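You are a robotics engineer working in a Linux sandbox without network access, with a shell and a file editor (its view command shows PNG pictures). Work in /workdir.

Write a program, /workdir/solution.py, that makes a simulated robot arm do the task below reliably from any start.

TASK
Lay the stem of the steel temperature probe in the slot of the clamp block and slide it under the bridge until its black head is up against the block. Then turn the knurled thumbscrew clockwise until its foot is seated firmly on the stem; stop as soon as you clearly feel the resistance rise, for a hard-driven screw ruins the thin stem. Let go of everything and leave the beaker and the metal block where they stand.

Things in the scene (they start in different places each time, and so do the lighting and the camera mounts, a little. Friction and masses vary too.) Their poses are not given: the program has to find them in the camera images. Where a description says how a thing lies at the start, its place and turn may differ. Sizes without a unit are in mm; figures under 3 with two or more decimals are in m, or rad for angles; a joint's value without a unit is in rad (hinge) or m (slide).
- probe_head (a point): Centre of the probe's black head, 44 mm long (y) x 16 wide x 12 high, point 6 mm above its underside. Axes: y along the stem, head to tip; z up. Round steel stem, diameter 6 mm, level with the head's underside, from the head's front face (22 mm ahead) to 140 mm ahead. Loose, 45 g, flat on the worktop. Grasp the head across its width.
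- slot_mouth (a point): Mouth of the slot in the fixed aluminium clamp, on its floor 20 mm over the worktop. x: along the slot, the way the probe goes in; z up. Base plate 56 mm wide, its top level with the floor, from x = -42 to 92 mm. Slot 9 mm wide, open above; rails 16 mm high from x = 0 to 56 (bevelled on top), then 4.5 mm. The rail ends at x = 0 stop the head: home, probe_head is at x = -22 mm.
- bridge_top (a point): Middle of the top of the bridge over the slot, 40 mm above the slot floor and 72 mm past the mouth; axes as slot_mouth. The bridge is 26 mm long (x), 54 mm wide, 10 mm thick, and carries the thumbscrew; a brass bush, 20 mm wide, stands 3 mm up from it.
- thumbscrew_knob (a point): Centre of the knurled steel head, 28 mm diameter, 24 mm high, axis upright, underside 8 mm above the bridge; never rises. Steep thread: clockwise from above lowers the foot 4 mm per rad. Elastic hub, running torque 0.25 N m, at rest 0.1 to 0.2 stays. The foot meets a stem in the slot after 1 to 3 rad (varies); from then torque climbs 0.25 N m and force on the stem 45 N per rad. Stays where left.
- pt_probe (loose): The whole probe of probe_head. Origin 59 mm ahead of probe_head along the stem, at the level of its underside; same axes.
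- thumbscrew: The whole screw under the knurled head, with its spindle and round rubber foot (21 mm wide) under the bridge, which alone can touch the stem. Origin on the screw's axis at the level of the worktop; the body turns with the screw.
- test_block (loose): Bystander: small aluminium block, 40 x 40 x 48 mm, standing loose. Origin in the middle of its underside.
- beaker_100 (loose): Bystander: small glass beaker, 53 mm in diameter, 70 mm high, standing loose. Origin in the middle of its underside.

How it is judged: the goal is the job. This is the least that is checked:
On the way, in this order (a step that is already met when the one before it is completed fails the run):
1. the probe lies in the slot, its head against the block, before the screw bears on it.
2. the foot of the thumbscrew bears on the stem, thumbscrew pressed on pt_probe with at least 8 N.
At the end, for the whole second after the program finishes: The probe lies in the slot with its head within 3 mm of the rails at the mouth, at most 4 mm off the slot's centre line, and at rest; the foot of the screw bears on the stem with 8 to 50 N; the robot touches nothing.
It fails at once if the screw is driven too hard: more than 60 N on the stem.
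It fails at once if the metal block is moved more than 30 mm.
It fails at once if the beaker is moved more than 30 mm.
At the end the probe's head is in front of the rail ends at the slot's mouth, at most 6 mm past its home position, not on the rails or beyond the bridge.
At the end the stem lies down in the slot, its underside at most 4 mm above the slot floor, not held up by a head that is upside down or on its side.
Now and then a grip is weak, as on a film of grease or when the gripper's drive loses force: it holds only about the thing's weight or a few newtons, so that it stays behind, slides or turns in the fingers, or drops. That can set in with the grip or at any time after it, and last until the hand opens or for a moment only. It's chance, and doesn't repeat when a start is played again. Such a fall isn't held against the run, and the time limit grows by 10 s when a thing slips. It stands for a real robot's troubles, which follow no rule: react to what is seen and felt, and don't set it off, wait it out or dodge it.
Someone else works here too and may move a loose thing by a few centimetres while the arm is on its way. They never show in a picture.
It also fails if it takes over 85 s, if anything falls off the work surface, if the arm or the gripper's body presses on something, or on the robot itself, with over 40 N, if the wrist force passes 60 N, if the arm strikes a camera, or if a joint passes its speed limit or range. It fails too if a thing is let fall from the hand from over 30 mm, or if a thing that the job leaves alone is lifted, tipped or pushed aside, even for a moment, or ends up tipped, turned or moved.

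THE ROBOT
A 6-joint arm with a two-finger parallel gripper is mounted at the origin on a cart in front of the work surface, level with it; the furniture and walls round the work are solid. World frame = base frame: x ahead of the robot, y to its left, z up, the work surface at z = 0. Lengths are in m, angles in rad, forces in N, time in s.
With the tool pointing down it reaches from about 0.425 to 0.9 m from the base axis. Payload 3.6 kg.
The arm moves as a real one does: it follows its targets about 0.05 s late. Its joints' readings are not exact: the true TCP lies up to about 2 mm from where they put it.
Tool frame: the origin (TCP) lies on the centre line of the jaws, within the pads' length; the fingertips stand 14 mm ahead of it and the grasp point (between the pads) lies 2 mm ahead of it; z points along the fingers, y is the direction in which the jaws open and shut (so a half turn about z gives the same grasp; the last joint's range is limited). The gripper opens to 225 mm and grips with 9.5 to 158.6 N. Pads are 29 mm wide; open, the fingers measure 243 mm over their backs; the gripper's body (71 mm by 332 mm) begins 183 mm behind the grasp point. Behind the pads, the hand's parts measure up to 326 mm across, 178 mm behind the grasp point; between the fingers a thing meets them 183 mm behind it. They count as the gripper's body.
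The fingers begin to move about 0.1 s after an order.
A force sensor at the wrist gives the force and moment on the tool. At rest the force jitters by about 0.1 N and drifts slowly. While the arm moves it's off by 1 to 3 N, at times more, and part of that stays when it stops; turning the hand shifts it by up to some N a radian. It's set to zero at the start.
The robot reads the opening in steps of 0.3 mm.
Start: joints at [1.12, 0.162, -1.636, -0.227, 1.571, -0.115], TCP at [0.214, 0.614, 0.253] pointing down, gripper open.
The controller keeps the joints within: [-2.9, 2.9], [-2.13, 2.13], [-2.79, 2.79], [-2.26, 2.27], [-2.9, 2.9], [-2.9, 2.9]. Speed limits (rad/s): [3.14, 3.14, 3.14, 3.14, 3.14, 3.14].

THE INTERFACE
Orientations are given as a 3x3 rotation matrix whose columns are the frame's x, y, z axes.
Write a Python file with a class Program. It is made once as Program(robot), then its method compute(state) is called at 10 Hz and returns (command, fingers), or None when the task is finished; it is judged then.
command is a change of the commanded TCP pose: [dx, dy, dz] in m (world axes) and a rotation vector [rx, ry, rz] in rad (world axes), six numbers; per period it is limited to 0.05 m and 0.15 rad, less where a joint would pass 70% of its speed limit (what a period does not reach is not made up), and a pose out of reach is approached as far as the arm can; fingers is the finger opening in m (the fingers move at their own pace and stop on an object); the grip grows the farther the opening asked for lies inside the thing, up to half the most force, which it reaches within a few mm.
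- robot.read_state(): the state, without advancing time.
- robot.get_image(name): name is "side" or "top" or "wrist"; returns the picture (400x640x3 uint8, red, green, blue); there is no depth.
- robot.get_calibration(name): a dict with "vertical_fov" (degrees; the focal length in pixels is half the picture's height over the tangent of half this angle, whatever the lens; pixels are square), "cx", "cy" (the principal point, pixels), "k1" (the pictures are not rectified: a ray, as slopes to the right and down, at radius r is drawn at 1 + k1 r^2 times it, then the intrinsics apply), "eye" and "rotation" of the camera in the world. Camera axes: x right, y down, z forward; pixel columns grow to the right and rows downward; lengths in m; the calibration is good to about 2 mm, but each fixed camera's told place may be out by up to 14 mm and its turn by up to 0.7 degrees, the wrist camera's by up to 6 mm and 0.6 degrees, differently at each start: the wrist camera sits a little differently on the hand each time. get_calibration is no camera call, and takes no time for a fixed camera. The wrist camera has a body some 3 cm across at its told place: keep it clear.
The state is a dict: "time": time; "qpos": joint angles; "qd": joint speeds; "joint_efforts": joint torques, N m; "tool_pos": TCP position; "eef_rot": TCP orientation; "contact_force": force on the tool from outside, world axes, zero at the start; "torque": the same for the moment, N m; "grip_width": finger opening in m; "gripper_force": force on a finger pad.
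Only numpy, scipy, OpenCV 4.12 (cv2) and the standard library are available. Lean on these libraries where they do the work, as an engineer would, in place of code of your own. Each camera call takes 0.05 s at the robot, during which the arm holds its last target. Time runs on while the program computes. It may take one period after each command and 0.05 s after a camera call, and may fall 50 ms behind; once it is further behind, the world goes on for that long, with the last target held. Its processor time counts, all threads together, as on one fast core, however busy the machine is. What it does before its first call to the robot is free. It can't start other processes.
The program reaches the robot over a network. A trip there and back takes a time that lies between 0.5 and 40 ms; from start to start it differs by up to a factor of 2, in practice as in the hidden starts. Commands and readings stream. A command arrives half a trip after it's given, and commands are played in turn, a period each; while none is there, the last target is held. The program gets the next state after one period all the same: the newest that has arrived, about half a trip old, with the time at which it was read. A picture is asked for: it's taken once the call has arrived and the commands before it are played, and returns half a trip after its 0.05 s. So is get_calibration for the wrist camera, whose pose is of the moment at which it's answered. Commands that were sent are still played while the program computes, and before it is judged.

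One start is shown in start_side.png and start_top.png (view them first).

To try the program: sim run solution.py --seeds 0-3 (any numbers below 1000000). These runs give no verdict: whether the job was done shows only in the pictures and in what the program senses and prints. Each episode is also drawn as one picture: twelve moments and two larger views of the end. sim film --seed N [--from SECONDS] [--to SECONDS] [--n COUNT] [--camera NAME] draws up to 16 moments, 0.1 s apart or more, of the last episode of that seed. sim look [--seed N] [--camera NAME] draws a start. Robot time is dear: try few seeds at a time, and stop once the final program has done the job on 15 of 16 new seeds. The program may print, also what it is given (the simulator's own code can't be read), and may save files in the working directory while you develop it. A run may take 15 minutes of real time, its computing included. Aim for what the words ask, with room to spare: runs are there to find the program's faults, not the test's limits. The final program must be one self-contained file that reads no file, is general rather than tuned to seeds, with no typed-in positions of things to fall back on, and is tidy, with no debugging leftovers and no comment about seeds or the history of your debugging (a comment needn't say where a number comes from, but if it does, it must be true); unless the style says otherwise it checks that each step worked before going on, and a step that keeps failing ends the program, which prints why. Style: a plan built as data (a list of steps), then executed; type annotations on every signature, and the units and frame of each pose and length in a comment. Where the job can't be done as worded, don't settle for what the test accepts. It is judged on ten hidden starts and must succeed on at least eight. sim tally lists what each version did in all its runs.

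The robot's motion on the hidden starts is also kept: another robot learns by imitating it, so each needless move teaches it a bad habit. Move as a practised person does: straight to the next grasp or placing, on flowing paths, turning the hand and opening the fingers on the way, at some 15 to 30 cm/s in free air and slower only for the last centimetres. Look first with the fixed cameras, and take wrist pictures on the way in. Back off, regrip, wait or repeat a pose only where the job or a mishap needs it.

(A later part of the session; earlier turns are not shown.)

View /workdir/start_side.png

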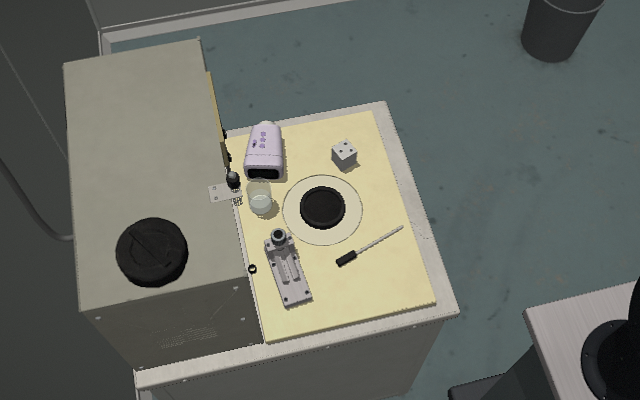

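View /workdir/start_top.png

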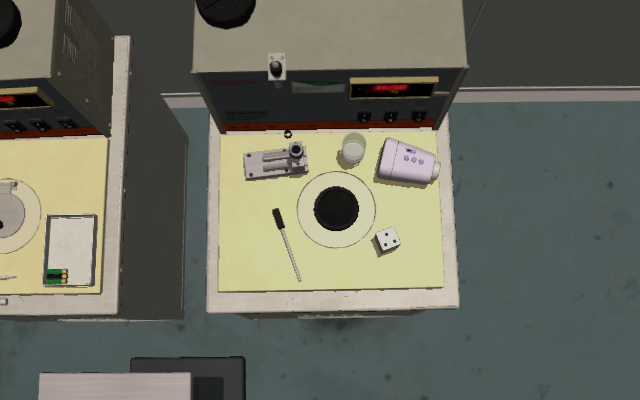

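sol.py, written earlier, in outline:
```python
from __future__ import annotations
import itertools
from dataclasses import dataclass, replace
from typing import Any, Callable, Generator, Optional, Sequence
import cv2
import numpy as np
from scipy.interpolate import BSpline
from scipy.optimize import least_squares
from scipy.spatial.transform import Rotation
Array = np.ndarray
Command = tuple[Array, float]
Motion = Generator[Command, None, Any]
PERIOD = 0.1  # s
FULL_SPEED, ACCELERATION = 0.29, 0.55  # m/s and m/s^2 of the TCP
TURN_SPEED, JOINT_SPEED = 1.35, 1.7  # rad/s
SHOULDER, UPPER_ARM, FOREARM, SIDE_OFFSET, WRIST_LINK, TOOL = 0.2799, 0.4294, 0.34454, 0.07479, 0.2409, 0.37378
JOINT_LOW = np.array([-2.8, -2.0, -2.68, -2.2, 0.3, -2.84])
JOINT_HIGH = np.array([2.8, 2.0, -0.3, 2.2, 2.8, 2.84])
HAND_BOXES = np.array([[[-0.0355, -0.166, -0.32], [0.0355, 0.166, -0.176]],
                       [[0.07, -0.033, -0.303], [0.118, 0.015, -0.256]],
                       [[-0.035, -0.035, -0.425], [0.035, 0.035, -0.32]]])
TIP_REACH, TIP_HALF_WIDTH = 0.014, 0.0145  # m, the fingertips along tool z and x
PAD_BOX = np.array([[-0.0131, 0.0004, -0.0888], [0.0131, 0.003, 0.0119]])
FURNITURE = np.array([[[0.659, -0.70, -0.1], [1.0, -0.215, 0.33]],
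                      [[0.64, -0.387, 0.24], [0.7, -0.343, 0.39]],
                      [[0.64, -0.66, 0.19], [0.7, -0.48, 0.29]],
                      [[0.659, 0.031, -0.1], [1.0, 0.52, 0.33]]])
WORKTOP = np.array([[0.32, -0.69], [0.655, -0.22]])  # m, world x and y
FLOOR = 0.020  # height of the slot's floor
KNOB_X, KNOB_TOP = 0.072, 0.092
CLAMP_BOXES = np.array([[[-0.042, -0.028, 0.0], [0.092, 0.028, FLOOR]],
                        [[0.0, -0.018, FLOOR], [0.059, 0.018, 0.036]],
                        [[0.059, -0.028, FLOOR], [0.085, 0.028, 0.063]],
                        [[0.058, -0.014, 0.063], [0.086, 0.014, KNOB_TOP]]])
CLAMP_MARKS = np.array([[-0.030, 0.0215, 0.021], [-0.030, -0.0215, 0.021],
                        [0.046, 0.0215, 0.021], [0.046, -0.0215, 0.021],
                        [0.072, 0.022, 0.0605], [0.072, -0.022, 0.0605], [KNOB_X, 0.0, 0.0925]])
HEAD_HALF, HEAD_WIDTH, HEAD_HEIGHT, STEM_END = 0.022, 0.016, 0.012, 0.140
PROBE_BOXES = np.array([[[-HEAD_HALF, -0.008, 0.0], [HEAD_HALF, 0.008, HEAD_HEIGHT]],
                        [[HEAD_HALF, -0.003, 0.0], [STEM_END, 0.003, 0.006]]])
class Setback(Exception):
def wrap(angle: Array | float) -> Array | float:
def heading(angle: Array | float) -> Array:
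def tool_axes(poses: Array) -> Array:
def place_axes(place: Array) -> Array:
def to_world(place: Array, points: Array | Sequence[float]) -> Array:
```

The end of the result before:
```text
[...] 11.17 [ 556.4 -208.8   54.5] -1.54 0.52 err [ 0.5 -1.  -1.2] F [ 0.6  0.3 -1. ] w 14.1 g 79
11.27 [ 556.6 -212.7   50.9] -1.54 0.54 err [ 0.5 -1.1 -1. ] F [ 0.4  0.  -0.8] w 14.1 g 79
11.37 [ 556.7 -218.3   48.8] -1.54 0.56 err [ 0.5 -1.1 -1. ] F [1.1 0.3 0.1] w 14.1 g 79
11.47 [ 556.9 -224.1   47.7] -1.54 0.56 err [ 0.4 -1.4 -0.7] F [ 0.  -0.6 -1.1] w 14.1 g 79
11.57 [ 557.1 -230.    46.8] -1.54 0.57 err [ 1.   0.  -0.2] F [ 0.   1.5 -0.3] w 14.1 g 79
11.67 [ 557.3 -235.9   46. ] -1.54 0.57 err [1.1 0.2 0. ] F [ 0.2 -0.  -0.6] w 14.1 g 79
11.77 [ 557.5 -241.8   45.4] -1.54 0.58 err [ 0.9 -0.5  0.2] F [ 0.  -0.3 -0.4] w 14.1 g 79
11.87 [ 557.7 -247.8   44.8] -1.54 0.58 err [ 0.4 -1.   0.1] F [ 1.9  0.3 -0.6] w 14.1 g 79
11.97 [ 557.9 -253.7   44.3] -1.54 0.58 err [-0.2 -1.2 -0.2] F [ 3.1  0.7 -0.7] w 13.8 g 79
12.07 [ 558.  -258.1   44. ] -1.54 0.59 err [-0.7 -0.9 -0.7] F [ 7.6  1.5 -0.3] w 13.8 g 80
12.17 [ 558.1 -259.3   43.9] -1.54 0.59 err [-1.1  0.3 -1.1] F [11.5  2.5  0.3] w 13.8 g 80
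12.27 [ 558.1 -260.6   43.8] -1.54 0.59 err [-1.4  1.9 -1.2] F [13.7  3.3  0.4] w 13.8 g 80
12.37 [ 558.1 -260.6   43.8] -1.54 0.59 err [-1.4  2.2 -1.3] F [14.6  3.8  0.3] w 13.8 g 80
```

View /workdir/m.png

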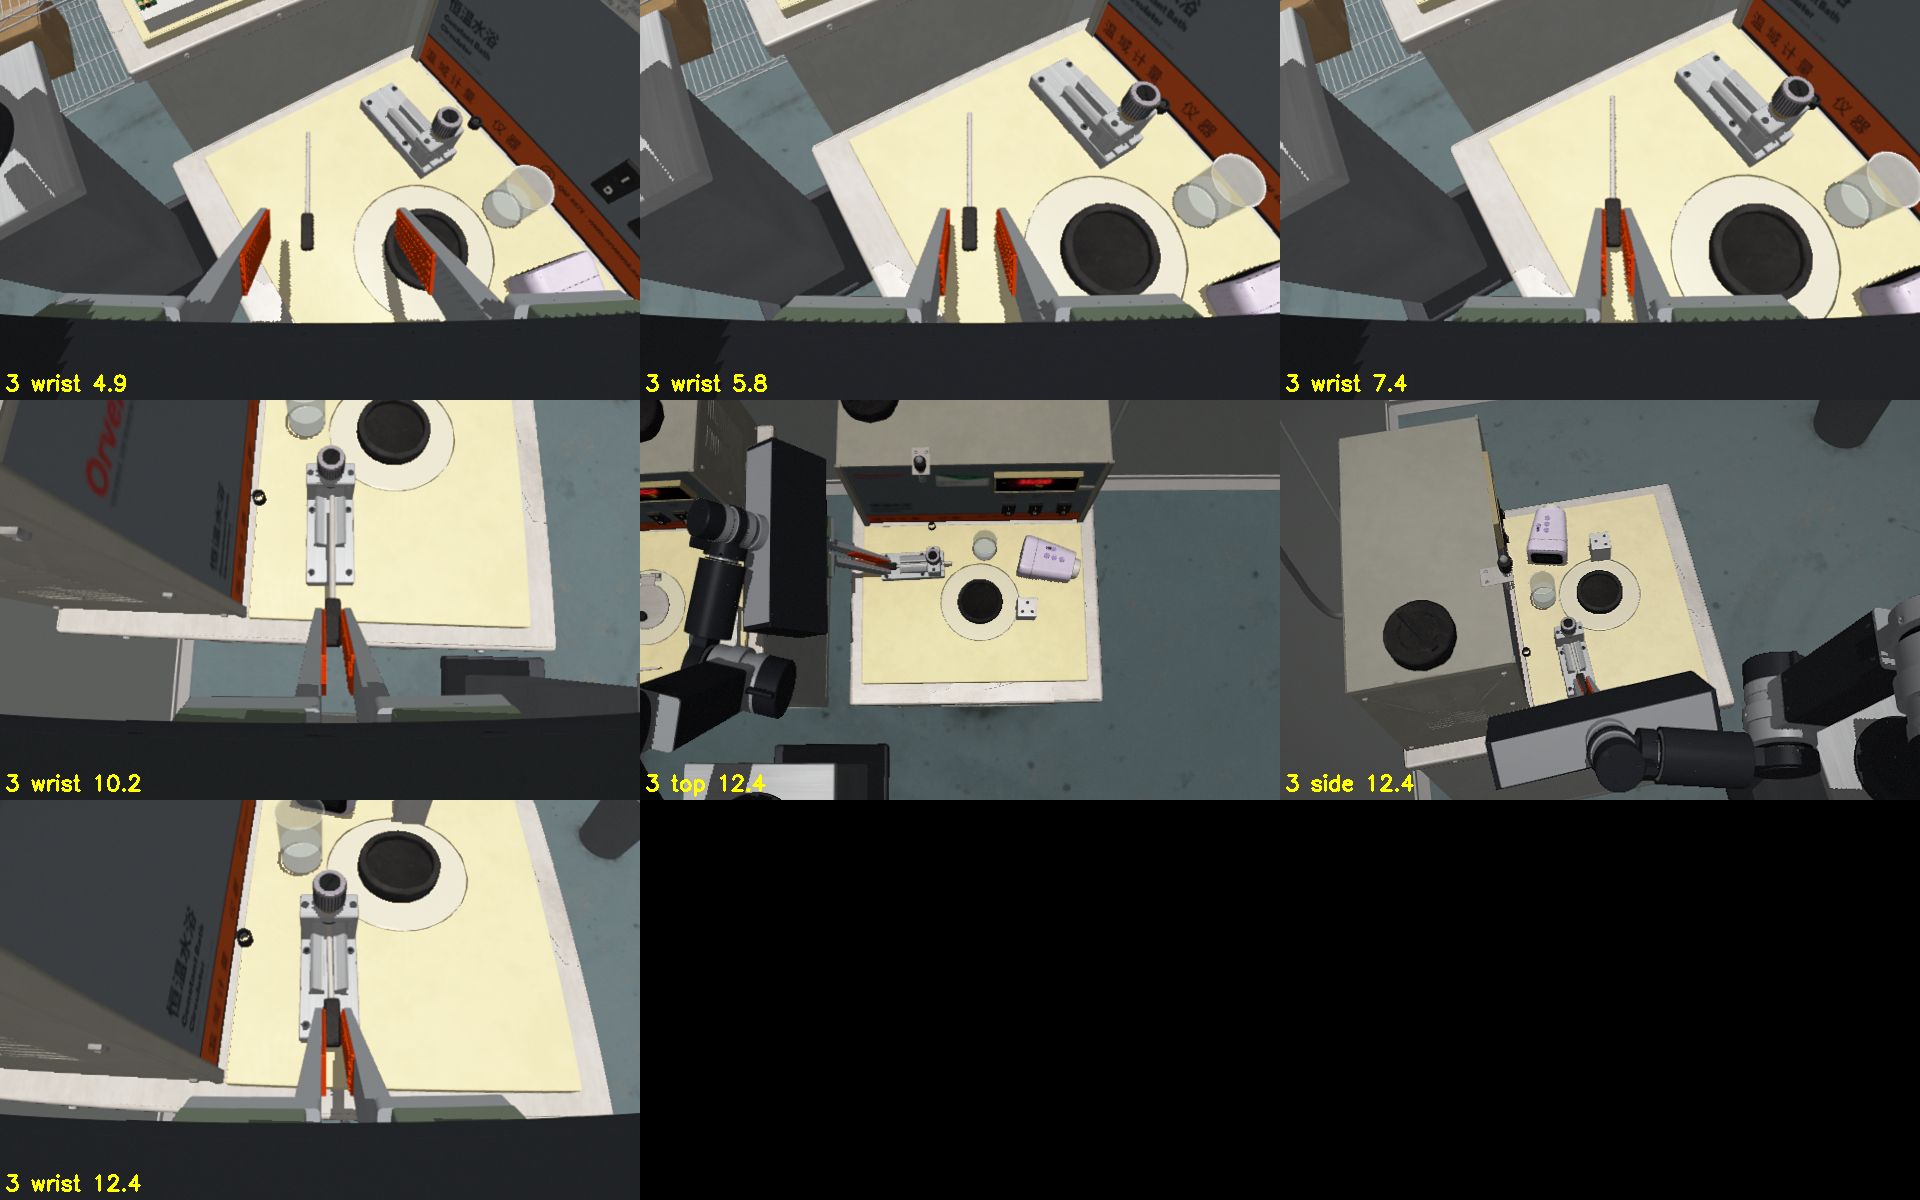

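```bash
cd /workdir; python3 - <<'E'
from sol import *
import pickle
np.set_printoptions(precision=3,suppress=True,linewidth=200)
r=pickle.load(open('d/r3.pk','rb'));L=r['log']
s0=L[-8][0]
for s,p,f in L[-8:]:
    R=s['eef_rot'];print(R.T@(s['contact_force']-s0['contact_force']),R.T@(s['torque']-s0['torque']),s['qpos'],(s['qpos']-joints(p[None])[0])*1e3,s['joint_efforts']-s0['joint_efforts'])
mount,told=[Camera(**m) for m in r['mount']]
for k in r['img'][3:]:
    if k['name']!='wrist':continue
    for c in(k['pre'],r['cal'][k['cal']][2]):
        t=Camera.told(c);A=t.axes@told.axes.T;o=t.eye-A@told.eye
        pic=wrist_picture(k['im'],mount,o,A,k['st']['grip_width']);print('%.1f'%k['st']['time'],o*1e3,(lambda f:f and f[0]*1e3)(find_clamp(pic,around(to_world(k['clamp'],[.025,0,0]),.14),k['clamp'][2])))
z=lambda im,x,y,w,h,f:cv2.resize(im[y:y+h,x:x+w,::-1],None,fx=f,fy=f,interpolation=cv2.INTER_CUBIC)
cv2.imwrite('m.png',np.hstack([z(r['img'][i]['im'],280,50,110,220,5) for i in(5,6,9)]))
E
```

View /workdir/m.png

```text
[0. 0. 0.] [0. 0. 0.] [-0.179  0.49  -2.341 -1.395  1.02   1.322] [ 17.17  -18.364   0.23   28.962   5.485  21.722] [0. 0. 0. 0. 0. 0.]
[ 0.422  0.179 -0.058] [ 0.104  0.025 -0.019] [-0.188  0.501 -2.341 -1.412  1.016  1.311] [ 16.83  -17.408  -0.604  27.267   3.908  20.483] [ 0.413  0.011  0.778  0.141  0.013 -0.021]
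[-0.234 -1.703 -0.183] [ 0.489 -0.015 -0.102] [-0.197  0.511 -2.341 -1.428  1.013  1.299] [ 16.175 -16.738  -1.744  25.902   3.072  19.547] [ 0.103 -0.002  3.556  0.403 -0.147  0.097]
[-0.548 -2.899 -0.314] [ 1.297 -0.147 -0.204] [-0.207  0.52  -2.341 -1.443  1.011  1.287] [ 15.666 -16.202  -3.178  24.659   2.773  18.854] [-0.699  0.172  8.452  0.961 -0.546  0.221]
[-0.849 -7.418 -0.99 ] [ 3.053 -0.473 -0.263] [-0.216  0.529 -2.341 -1.458  1.011  1.276] [ 13.327 -13.631  -4.438  19.737   3.286  15.808] [-2.862  0.978 14.408  2.28  -1.475  0.271]
[ -1.257 -11.395  -1.997] [ 4.499 -0.694 -0.333] [-0.224  0.537 -2.341 -1.471  1.011  1.266] [ 7.312 -7.547 -4.809  9.181  3.519  8.072] [-4.374  1.36  18.498  3.607 -2.014  0.362]
[ -1.758 -13.586  -2.445] [ 5.411 -0.86  -0.385] [-0.228  0.542 -2.341 -1.479  1.011  1.26 ] [ 4.611 -4.719 -5.177  4.085  3.734  4.375] [-5.193  1.234 19.93   4.536 -2.237  0.436]
[ -2.267 -14.54   -2.673] [ 5.673 -0.936 -0.365] [-0.23   0.543 -2.341 -1.482  1.011  1.258] [ 2.955 -3.004 -5.153  1.072  3.773  2.006] [-6.579  2.391 21.138  4.568 -2.318  0.415]
4.9 [ 384.329 -413.551  118.337] [  561.589  -295.256 -1534.159]
4.9 [ 385.041 -416.575  114.539] [  559.867  -300.002 -1535.916]
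5.8 [ 372.085 -387.811   56.39 ] [  561.772  -296.949 -1532.085]
5.8 [ 372.166 -387.093   53.421] [  559.366  -297.328 -1535.034]
7.4 [ 371.81  -380.382   43.606] [  560.265  -297.464 -1533.889]
7.4 [ 372.488 -381.677   49.74 ] [  565.94   -296.913 -1522.847]
10.2 [ 556.654 -196.202  116.108] [  561.71   -297.111 -1535.622]
10.2 [ 555.242 -196.024  111.309] [  559.217  -294.718 -1538.412]
12.4 [ 556.615 -257.846   42.482] [  560.779  -296.499 -1536.231]
12.4 [ 556.615 -257.847   42.482] [  560.78  -296.5  -1536.25]
```

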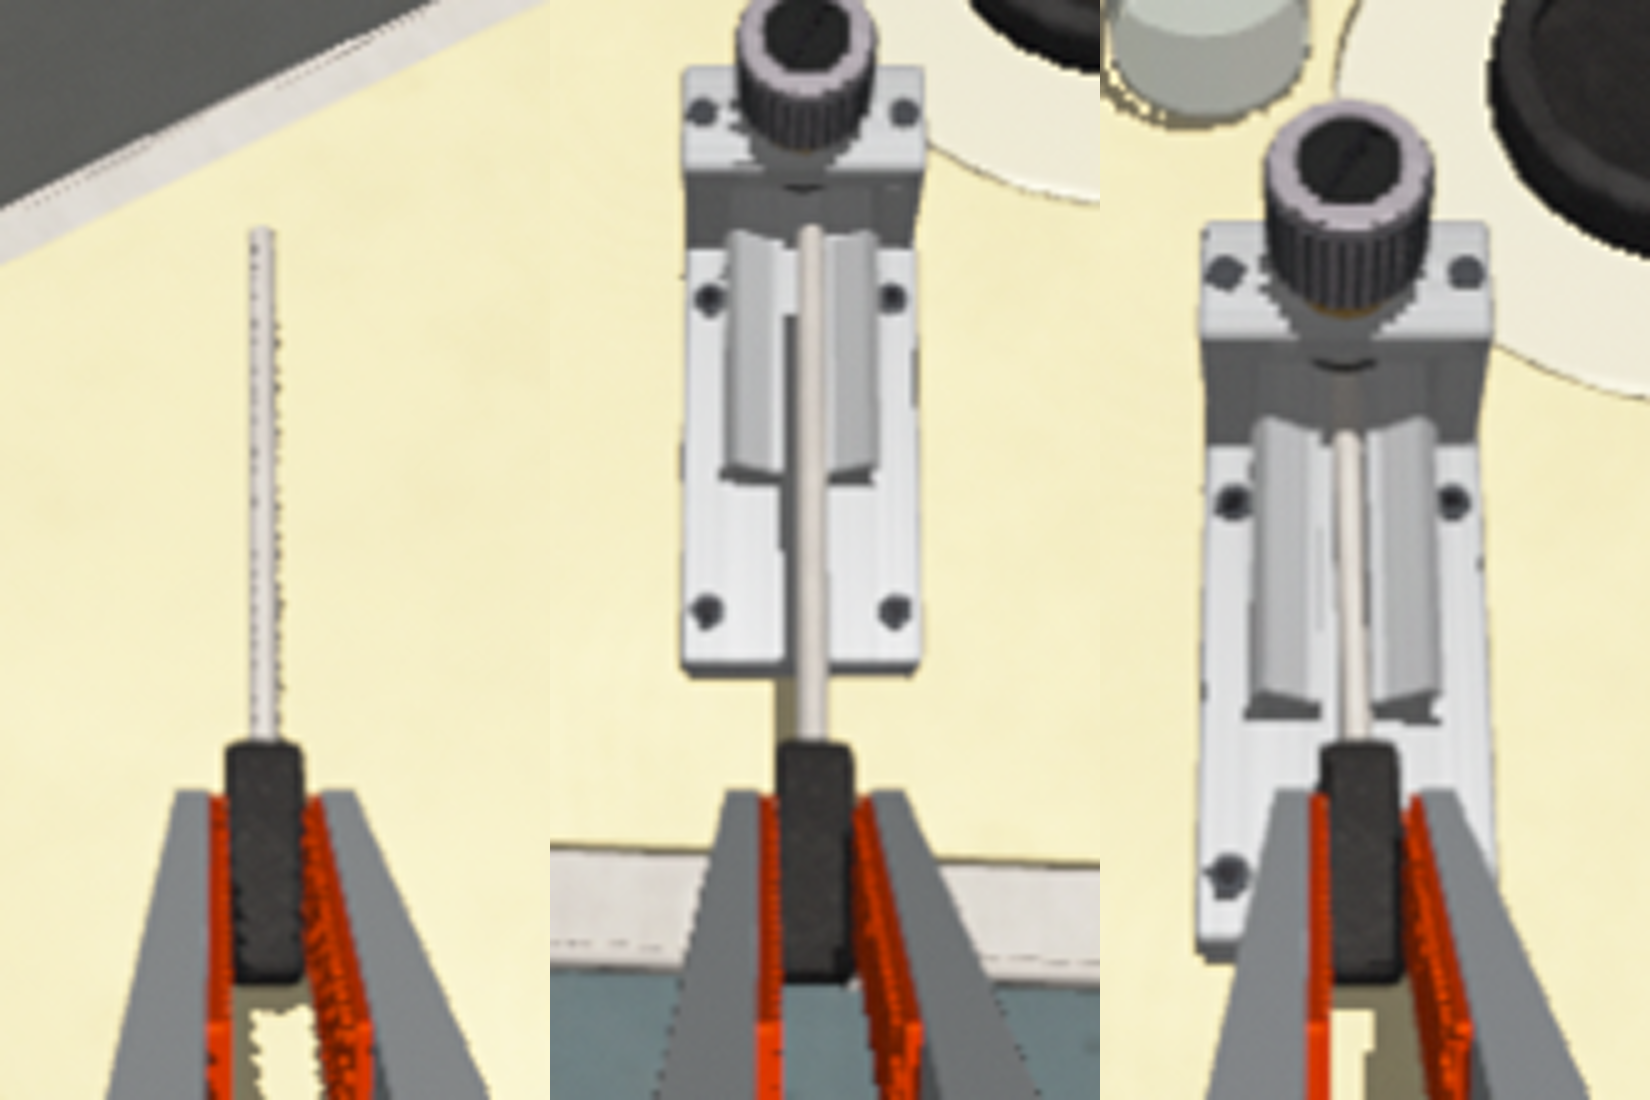

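```bash
cd /workdir; python3 - <<'E'
from sol import *
import pickle
np.set_printoptions(precision=1,suppress=True,linewidth=220)
r=pickle.load(open('d/r3.pk','rb'));L=r['log']
Q=joints(np.array([p for _,p,_ in L]));q=np.array([s['qpos'] for s,_,_ in L]);t=np.array([s['time'] for s,_,_ in L])
for i in list(range(2,22))+list(range(55,len(L))):
    v=(Q[i-1]-Q[i-2]);print('%.2f'%t[i],'v',v*1e3,' e',(q[i]-(Q[i-1]-.63*v))*1e3,'eff',L[i][0]['joint_efforts'])
E
```

```text
0.49 v [-10.8  -8.6 -14.   -8.8   0.5  -8.1]  e [ 1.8  3.6  6.2  4.4 -0.6  2.7] eff [-13.2 -80.3  23.8 -18.2   0.5  -1.9]
0.59 v [-17.1 -13.3 -21.6 -13.6   0.9 -12.9]  e [ 1.1  2.5  4.4  3.  -1.2  1.4] eff [-14.4 -80.1  23.3 -18.4   1.2  -2. ]
0.69 v [-29.6 -21.7 -35.2 -22.5   1.8 -22.3]  e [ 0.3  1.3  2.7  1.9 -1.4  0.5] eff [-15.3 -79.1  22.5 -18.6   1.5  -2. ]
0.79 v [-39.3 -26.7 -43.3 -28.1   3.  -30. ]  e [-0.1  0.8  2.4  1.8 -1.5  0.4] eff [-14.6 -77.   22.2 -18.8   1.6  -2.1]
0.89 v [-47.4 -29.1 -47.3 -31.5   4.4 -36.4]  e [-0.5  0.5  2.3  1.8 -1.6  0.4] eff [-14.  -74.6  21.9 -18.9   1.7  -2.2]
0.99 v [-50.2 -27.6 -45.2 -30.9   5.6 -38.9]  e [-0.8  0.3  2.3  1.8 -1.9  0.4] eff [-13.  -71.8  22.3 -18.8   1.8  -2.1]
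1.09 v [-52.  -25.3 -42.  -29.7   6.8 -40.5]  e [-1.   0.3  2.3  1.8 -2.   0.4] eff [-12.9 -69.6  22.4 -18.9   1.9  -2.1]
1.19 v [-53.6 -23.  -39.  -28.5   8.1 -42.1]  e [-1.1  0.2  2.3  1.8 -2.   0.4] eff [-13.  -67.8  22.4 -18.9   1.9  -2.1]
1.29 v [-55.2 -20.6 -36.  -27.3   9.3 -43.5]  e [-1.1  0.2  2.3  1.9 -1.9  0.5] eff [-13.  -66.1  22.4 -18.9   2.   -2.2]
1.39 v [-56.7 -18.2 -33.1 -26.2  10.6 -44.8]  e [-1.1  0.2  2.3  1.9 -1.9  0.5] eff [-13.1 -64.6  22.4 -18.9   2.   -2.2]
1.49 v [-58.1 -15.7 -30.3 -25.   11.9 -46.1]  e [-1.1  0.2  2.3  1.9 -1.9  0.5] eff [-13.1 -63.2  22.4 -18.9   2.1  -2.2]
1.59 v [-59.3 -13.3 -27.5 -23.8  13.2 -47.2]  e [-1.1  0.2  2.3  1.9 -1.9  0.5] eff [-13.1 -62.   22.4 -18.9   2.1  -2.2]
1.69 v [-60.4 -10.9 -24.9 -22.5  14.4 -48.1]  e [-1.1  0.2  2.3  1.9 -1.9  0.5] eff [-13.1 -61.   22.4 -18.9   2.2  -2.2]
1.79 v [-61.4  -8.6 -22.3 -21.1  15.6 -49. ]  e [-1.1  0.2  2.3  2.  -1.9  0.5] eff [-13.2 -60.1  22.4 -18.9   2.3  -2.2]
1.89 v [-62.2  -6.3 -19.8 -19.5  16.7 -49.7]  e [-1.1  0.2  2.3  2.  -1.9  0.6] eff [-13.2 -59.4  22.4 -18.9   2.4  -2.2]
1.99 v [-62.9  -4.4 -17.5 -17.8  17.7 -50.4]  e [-1.   0.2  2.3  2.  -1.9  0.6] eff [-13.2 -58.8  22.3 -18.9   2.5  -2.2]
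2.09 v [-63.4  -2.6 -15.3 -15.9  18.6 -51. ]  e [-1.   0.2  2.3  2.  -1.9  0.6] eff [-13.2 -58.4  22.2 -18.8   2.5  -2.2]
2.19 v [-63.9  -1.1 -13.3 -13.7  19.4 -51.7]  e [-1.   0.2  2.3  2.1 -1.9  0.6] eff [-13.2 -58.1  22.1 -18.7   2.6  -2.2]
2.29 v [-64.3  -0.1 -11.5 -11.3  20.1 -52.4]  e [-1.   0.2  2.3  2.1 -1.9  0.6] eff [-13.2 -58.   22.  -18.7   2.7  -2.2]
2.39 v [-64.8   0.5  -9.9  -8.4  20.6 -53.2]  e [-1.   0.   2.3  2.1 -1.9  0.7] eff [-13.3 -54.9  22.  -18.7   2.8  -2.2]
5.98 v [  0.6  11.5 -12.4 -25.1  -0.8   0.8]  e [-0.8 -3.6  0.2 -0.2  0.4 -3.8] eff [ 13.  -20.1  12.1 -15.1  -0.2   2.3]
6.08 v [  2.5   5.6 -13.8 -24.4  -3.    3.5]  e [-0.2 -2.5 -0.3  0.3  0.1 -1.8] eff [ 13.4 -27.9  15.5 -15.9   0.1   1.9]
6.18 v [  3.5   0.5 -12.4 -19.9  -4.2   5. ]  e [ 0.1 -1.6 -0.8  0.4 -0.1 -1. ] eff [ 13.2 -27.7  15.4 -15.7   0.    1.8]
6.28 v [  0.9   5.3  -6.6 -13.7  -1.1   1.3]  e [ 0.4 -1.4 -0.4  0.2  0.3 -0.5] eff [ 12.3 -24.1  14.5 -15.1  -0.    1.8]
6.38 v [  0.4   5.9  -5.1 -11.8  -0.5   0.6]  e [ 0.5 -1.2 -0.3  0.4  0.2 -0.2] eff [ 12.9 -25.5  14.5 -15.3  -0.1   1.8]
6.48 v [  0.2   6.3  -4.5 -11.1  -0.2   0.2]  e [ 0.4 -1.  -0.3  0.5  0.1 -0.1] eff [ 12.9 -25.6  14.2 -15.4  -0.    1.8]
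6.58 v [ 0.   3.9 -2.4 -6.4 -0.   0. ]  e [ 0.4 -0.9 -0.3  0.7  0.1  0.1] eff [ 12.9 -26.8  14.6 -15.3  -0.    1.9]
6.68 v [0. 0. 0. 0. 0. 0.]  e [ 0.3 -0.9 -0.2  1.   0.1  0.1] eff [ 12.7 -27.4  14.8 -15.1   0.    1.8]
6.78 v [0. 0. 0. 0. 0. 0.]  e [ 0.4 -0.9 -0.2  0.9  0.1  0.2] eff [ 12.7 -28.5  15.2 -14.9  -0.    1.9]
6.88 v [0. 0. 0. 0. 0. 0.]  e [ 0.3 -0.9 -0.2  0.9  0.2  0.2] eff [ 12.6 -29.3  15.5 -14.8   0.    1.8]
6.98 v [0. 0. 0. 0. 0. 0.]  e [ 0.4 -0.9 -0.2  0.9  0.1  0.2] eff [ 12.6 -30.1  15.9 -14.6   0.1   1.8]
7.08 v [ 0.  -6.   3.4  9.3  0.   0.2]  e [ 0.3  1.3 -1.4 -2.5  0.1  0.2] eff [ 12.6 -74.9  27.1  -2.9   0.1   1.9]
7.18 v [ 0.  -9.5  5.1 14.1  0.2  0.8]  e [ 0.3  4.8 -5.5 -4.4 -0.  -0.3] eff [ 12.8 -86.3  48.7  -1.7   0.2   2.2]
7.28 v [  0.2 -18.9   8.4  25.2   0.8   3.8]  e [ 0.2  3.9 -6.5 -1.2 -0.4  0.7] eff [ 14.1 -87.8  49.9  -2.1   0.6   1.9]
7.38 v [  0.5 -20.9   6.2  22.7   1.6   7.7]  e [ 0.   1.5 -3.7 -0.4 -1.4  0.7] eff [ 13.1 -81.9  46.9  -1.4   1.6   1.9]
7.58 v [  1.1 -27.8   2.4  20.9   3.3  16.3]  e [ 0.3 -0.8 -1.7  1.6 -3.7  0.9] eff [ 13.8 -91.4  52.9  -2.2   4.3   2. ]
7.67 v [  3.1 -44.5 -10.1  11.4   7.3  40.3]  e [ 0.3 -0.9  1.4  2.1 -3.6  1.4] eff [ 13.6 -86.5  24.4  -3.5   4.1   2.2]
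7.78 v [  8.  -60.9 -40.7 -26.6  12.1  83. ]  e [ 0.2 -2.2  8.1  6.  -2.6  2.1] eff [ 14.6 -79.2  12.3 -17.7   3.9   2.6]
7.88 v [ 13.3 -55.7 -62.1 -65.5  10.  107. ]  e [ 0.4 -2.7  8.9  8.1 -2.7  2.3] eff [ 13.7 -70.9  12.4 -17.9   3.8   2.7]
7.97 v [  21.6  -50.8  -80.2 -102.4    4.5  136.4]  e [ 0.6 -3.   8.9  7.8 -2.9  2.7] eff [ 14.  -68.5  12.6 -19.3   4.    2.9]
8.07 v [  32.2  -40.   -88.9 -131.9   -5.6  163.2]  e [ 0.9 -3.   8.7  7.7 -1.8  3.1] eff [ 14.1 -64.6  12.9 -20.6   2.3   3.1]
8.18 v [  39.4  -27.2  -77.  -128.4  -16.   167. ]  e [ 1.2 -2.9  8.7  8.1  3.1  3. ] eff [ 13.  -61.4  14.5 -20.3  -0.1   3. ]
8.28 v [  45.4  -16.1  -63.3 -118.5  -25.2  167. ]  e [ 1.5 -2.8  8.6  8.4  2.8  3.1] eff [ 13.1 -59.5  15.  -20.4   0.1   2.9]
8.38 v [  51.2   -7.1  -50.4 -106.6  -33.5  167. ]  e [ 1.7 -2.6  8.7  8.7  2.7  3.1] eff [ 13.2 -58.1  14.8 -20.4  -0.1   3. ]
8.47 v [ 56.3  -0.3 -38.2 -92.3 -40.6 167. ]  e [ 1.8 -2.5  8.9  9.   2.5  3.1] eff [ 13.3 -57.2  14.5 -20.2  -0.3   2.9]
8.57 v [ 60.8   4.  -26.6 -75.6 -46.4 167. ]  e [ 1.9 -4.   8.9  9.5  2.3  3.1] eff [ 13.3 -29.1  14.9 -20.2  -0.5   3. ]
8.68 v [ 64.3   6.2 -15.6 -57.  -50.8 167. ]  e [ 2.  -8.3  9.2  9.6  2.3  3.1] eff [ 13.2  -1.4  13.9 -19.2  -0.8   3. ]
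8.78 v [ 64.8   7.9  -6.9 -41.4 -52.5 167. ]  e [  2.1 -10.1   9.4   9.8   2.4   3.2] eff [ 13.1  -2.8  14.3 -19.3  -1.    3. ]
8.88 v [ 61.4  10.9  -2.2 -33.8 -51.8 167. ]  e [  2.1 -10.5   9.5  10.    2.4   3.2] eff [ 12.7  -3.1  14.1 -19.5  -1.2   2.9]
8.97 v [ 58.3  13.1   1.7 -27.  -51.7 167. ]  e [  2.1 -10.6   9.2  10.1   2.4   3.2] eff [ 12.8  -3.5  17.6 -19.2  -1.5   3. ]
9.07 v [ 55.8  14.6   5.4 -20.  -52.2 167. ]  e [  2.1 -10.5   6.2  10.2   2.4   3.2] eff [ 12.9  -4.1  34.7 -19.   -1.7   2.9]
9.18 v [ 53.8  15.5   9.4 -11.8 -53.2 167. ]  e [  2.  -10.4   1.2  10.7   2.4   3.2] eff [ 12.9  -5.8  47.1 -19.7  -1.9   2.9]
9.28 v [ 51.9  15.8  13.9  -1.9 -54.5 167. ]  e [  2.  -10.4   0.3  10.8   2.3   3.2] eff [ 13.1  -6.   45.6 -18.8  -2.2   3. ]
9.38 v [ 50.1  15.5  19.3  10.2 -55.5 167. ]  e [  1.9 -10.3   0.1   7.5   2.4   3.2] eff [13.1 -7.8 46.8 -8.1 -2.4  2.9]
9.47 v [ 48.   14.9  25.4  24.4 -56.  167. ]  e [  1.9 -10.4   0.6   2.5   2.4   3.2] eff [13.2 -7.7 45.7 -4.1 -2.7  3. ]
9.57 v [ 45.4  14.4  33.3  41.8 -54.7 167. ]  e [  1.8 -10.3   0.6   2.9   2.5   3.2] eff [13.1 -9.4 47.2 -4.1 -3.   2.9]
9.68 v [ 42.   15.   42.2  60.  -50.9 166.8]  e [  1.7 -10.2   0.6   3.1   2.6   3.2] eff [ 13.1 -10.5  48.1  -3.6  -3.1   3. ]
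9.78 v [ 34.1  15.9  45.1  66.8 -41.1 150.2]  e [  1.5 -10.1   0.7   3.2   3.    2.9] eff [ 12.5 -11.9  48.5  -3.6  -3.3   2.8]
9.88 v [ 24.2  16.2  39.9  58.4 -28.7 119.2]  e [  1.4 -10.    0.7   3.    3.4   2.4] eff [ 12.1 -13.6  48.4  -4.2  -3.5   2.5]
9.97 v [ 16.2  16.4  30.5  42.3 -18.7  88.1]  e [ 1.3 -9.9  0.7  2.8  3.6  2. ] eff [ 12.2 -15.   48.1  -4.7  -3.6   2.3]
10.07 v [  9.7  17.2  17.8  20.1 -10.9  57.5]  e [ 1.1 -9.9  0.6  2.5  3.8  1.6] eff [ 12.3 -15.9  47.3  -5.2  -3.6   2.1]
10.18 v [ 2.6 14.2  0.  -8.5 -2.9 16.2]  e [ 1.  -9.8  0.6  3.2  3.8  1. ] eff [ 11.9 -14.4  44.3 -11.5  -3.7   1.7]
10.37 v [  5.   16.8  -9.8 -27.   -8.7   4.8]  e [ 0.7 -5.1  4.5  6.7  1.   0.6] eff [ 13.6 -14.4  13.9 -20.   -3.7   1.9]
10.47 v [  5.   17.5  -9.5 -27.3  -8.8   4.9]  e [ 0.6 -3.4  7.8  3.9  0.3  0.9] eff [ 13.1 -17.4  12.5 -18.6  -3.6   1.9]
10.57 v [  5.   18.   -9.  -27.3  -8.8   4.9]  e [ 0.7 -1.7  5.4  3.3  0.2  0.9] eff [ 13.  -19.2  13.7 -19.4  -3.8   1.9]
10.67 v [  5.   18.5  -8.6 -27.3  -8.8   4.9]  e [ 0.8 -0.8  3.3  2.4 -0.1  0.9] eff [ 13.  -19.4  12.9 -19.3  -3.9   1.9]
10.77 v [  5.   19.   -8.1 -27.3  -8.8   4.9]  e [ 0.8 -0.5  2.1  1.9 -0.3  0.9] eff [ 13.  -19.6  12.1 -19.3  -3.9   1.9]
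10.87 v [  5.   19.6  -7.7 -27.3  -8.9   4.9]  e [ 0.8 -0.3  1.4  1.5 -0.4  0.9] eff [ 13.  -19.9  11.4 -19.1  -3.9   1.9]
10.97 v [  5.5  21.5  -7.8 -29.7 -11.7   5.2]  e [ 0.9 -0.3  1.   1.2 -0.6  0.8] eff [ 12.9 -19.9  10.4 -19.1  -4.    1.9]
11.07 v [  6.5  24.4  -8.  -33.9 -17.2   5.4]  e [ 0.9 -0.3  0.9  0.9 -0.5  0.6] eff [ 12.6 -20.    9.1 -19.   -4.3   2. ]
11.17 v [  6.9  24.8  -7.4 -34.9 -22.8   4.9]  e [ 1.  -0.4  0.8  1.  -0.3  0.6] eff [ 12.5 -21.3   8.6 -19.1  -4.5   2. ]
11.27 v [  6.7  25.4  -6.6 -34.9 -23.8   4.5]  e [ 1.  -0.4  0.8  1.  -0.4  0.6] eff [ 12.5 -21.6   7.6 -19.   -4.5   2. ]
11.37 v [  6.3  26.   -5.9 -34.6 -23.4   4.1]  e [ 1.  -0.4  0.8  1.  -0.4  0.6] eff [ 12.5 -22.2   6.8 -19.   -4.6   2. ]
11.47 v [ -2.4  18.1  -2.5 -25.7 -12.5  -4.6]  e [ 1.1 -0.5  0.6  1.4  0.1  1.6] eff [  4.1 -25.1   6.8 -18.9  -4.5   1.1]
11.57 v [ -6.2  13.   -0.8 -19.7  -6.4  -8.3]  e [ 4.  -0.6  0.6  1.5 -0.1  7.5] eff [-15.5 -24.5   6.4 -18.8  -4.7  -2.2]
11.67 v [ -7.4  11.3  -0.1 -17.5  -4.3  -9.5]  e [ 4.5 -0.9  0.6  1.7 -0.4  5.6] eff [-13.9 -24.1   6.  -18.9  -4.5  -1.9]
11.77 v [ -8.   10.4   0.4 -16.3  -3.2 -10.1]  e [ 3.3 -1.1  0.5  1.6 -0.5  3.7] eff [-13.4 -24.1   6.8 -18.7  -4.5  -1.9]
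11.87 v [ -8.4   9.8   0.8 -15.4  -2.4 -10.5]  e [ 2.2 -1.3 -0.1  1.5 -0.3  2.2] eff [-13.8 -24.1   9.6 -18.5  -4.6  -1.8]
11.97 v [ -8.7   9.3   1.2 -14.7  -1.8 -10.7]  e [ 1.3 -1.3 -1.   1.4  0.3  1.2] eff [-14.6 -24.   14.5 -17.9  -5.   -1.7]
12.07 v [ -8.9   9.    1.5 -14.   -1.4 -10.9]  e [ 1.  -1.4 -2.2  0.8  1.7  0.8] eff [-16.7 -23.2  20.5 -16.6  -6.   -1.6]
12.17 v [ -6.7   6.5   1.3 -10.1  -0.8  -8.2]  e [ 1.2 -1.6 -3.6  0.   2.9  0.6] eff [-18.2 -22.8  24.5 -15.3  -6.5  -1.5]
12.27 v [-1.9  1.8  0.4 -2.8 -0.2 -2.3]  e [ 1.5 -1.8 -4.5 -0.4  3.5  0.6] eff [-19.1 -22.9  26.  -14.4  -6.7  -1.4]
12.37 v [-1.9  1.8  0.4 -2.8 -0.2 -2.3]  e [ 1.8 -1.9 -4.9 -0.7  3.7  0.6] eff [-20.4 -21.7  27.2 -14.3  -6.8  -1.5]
```

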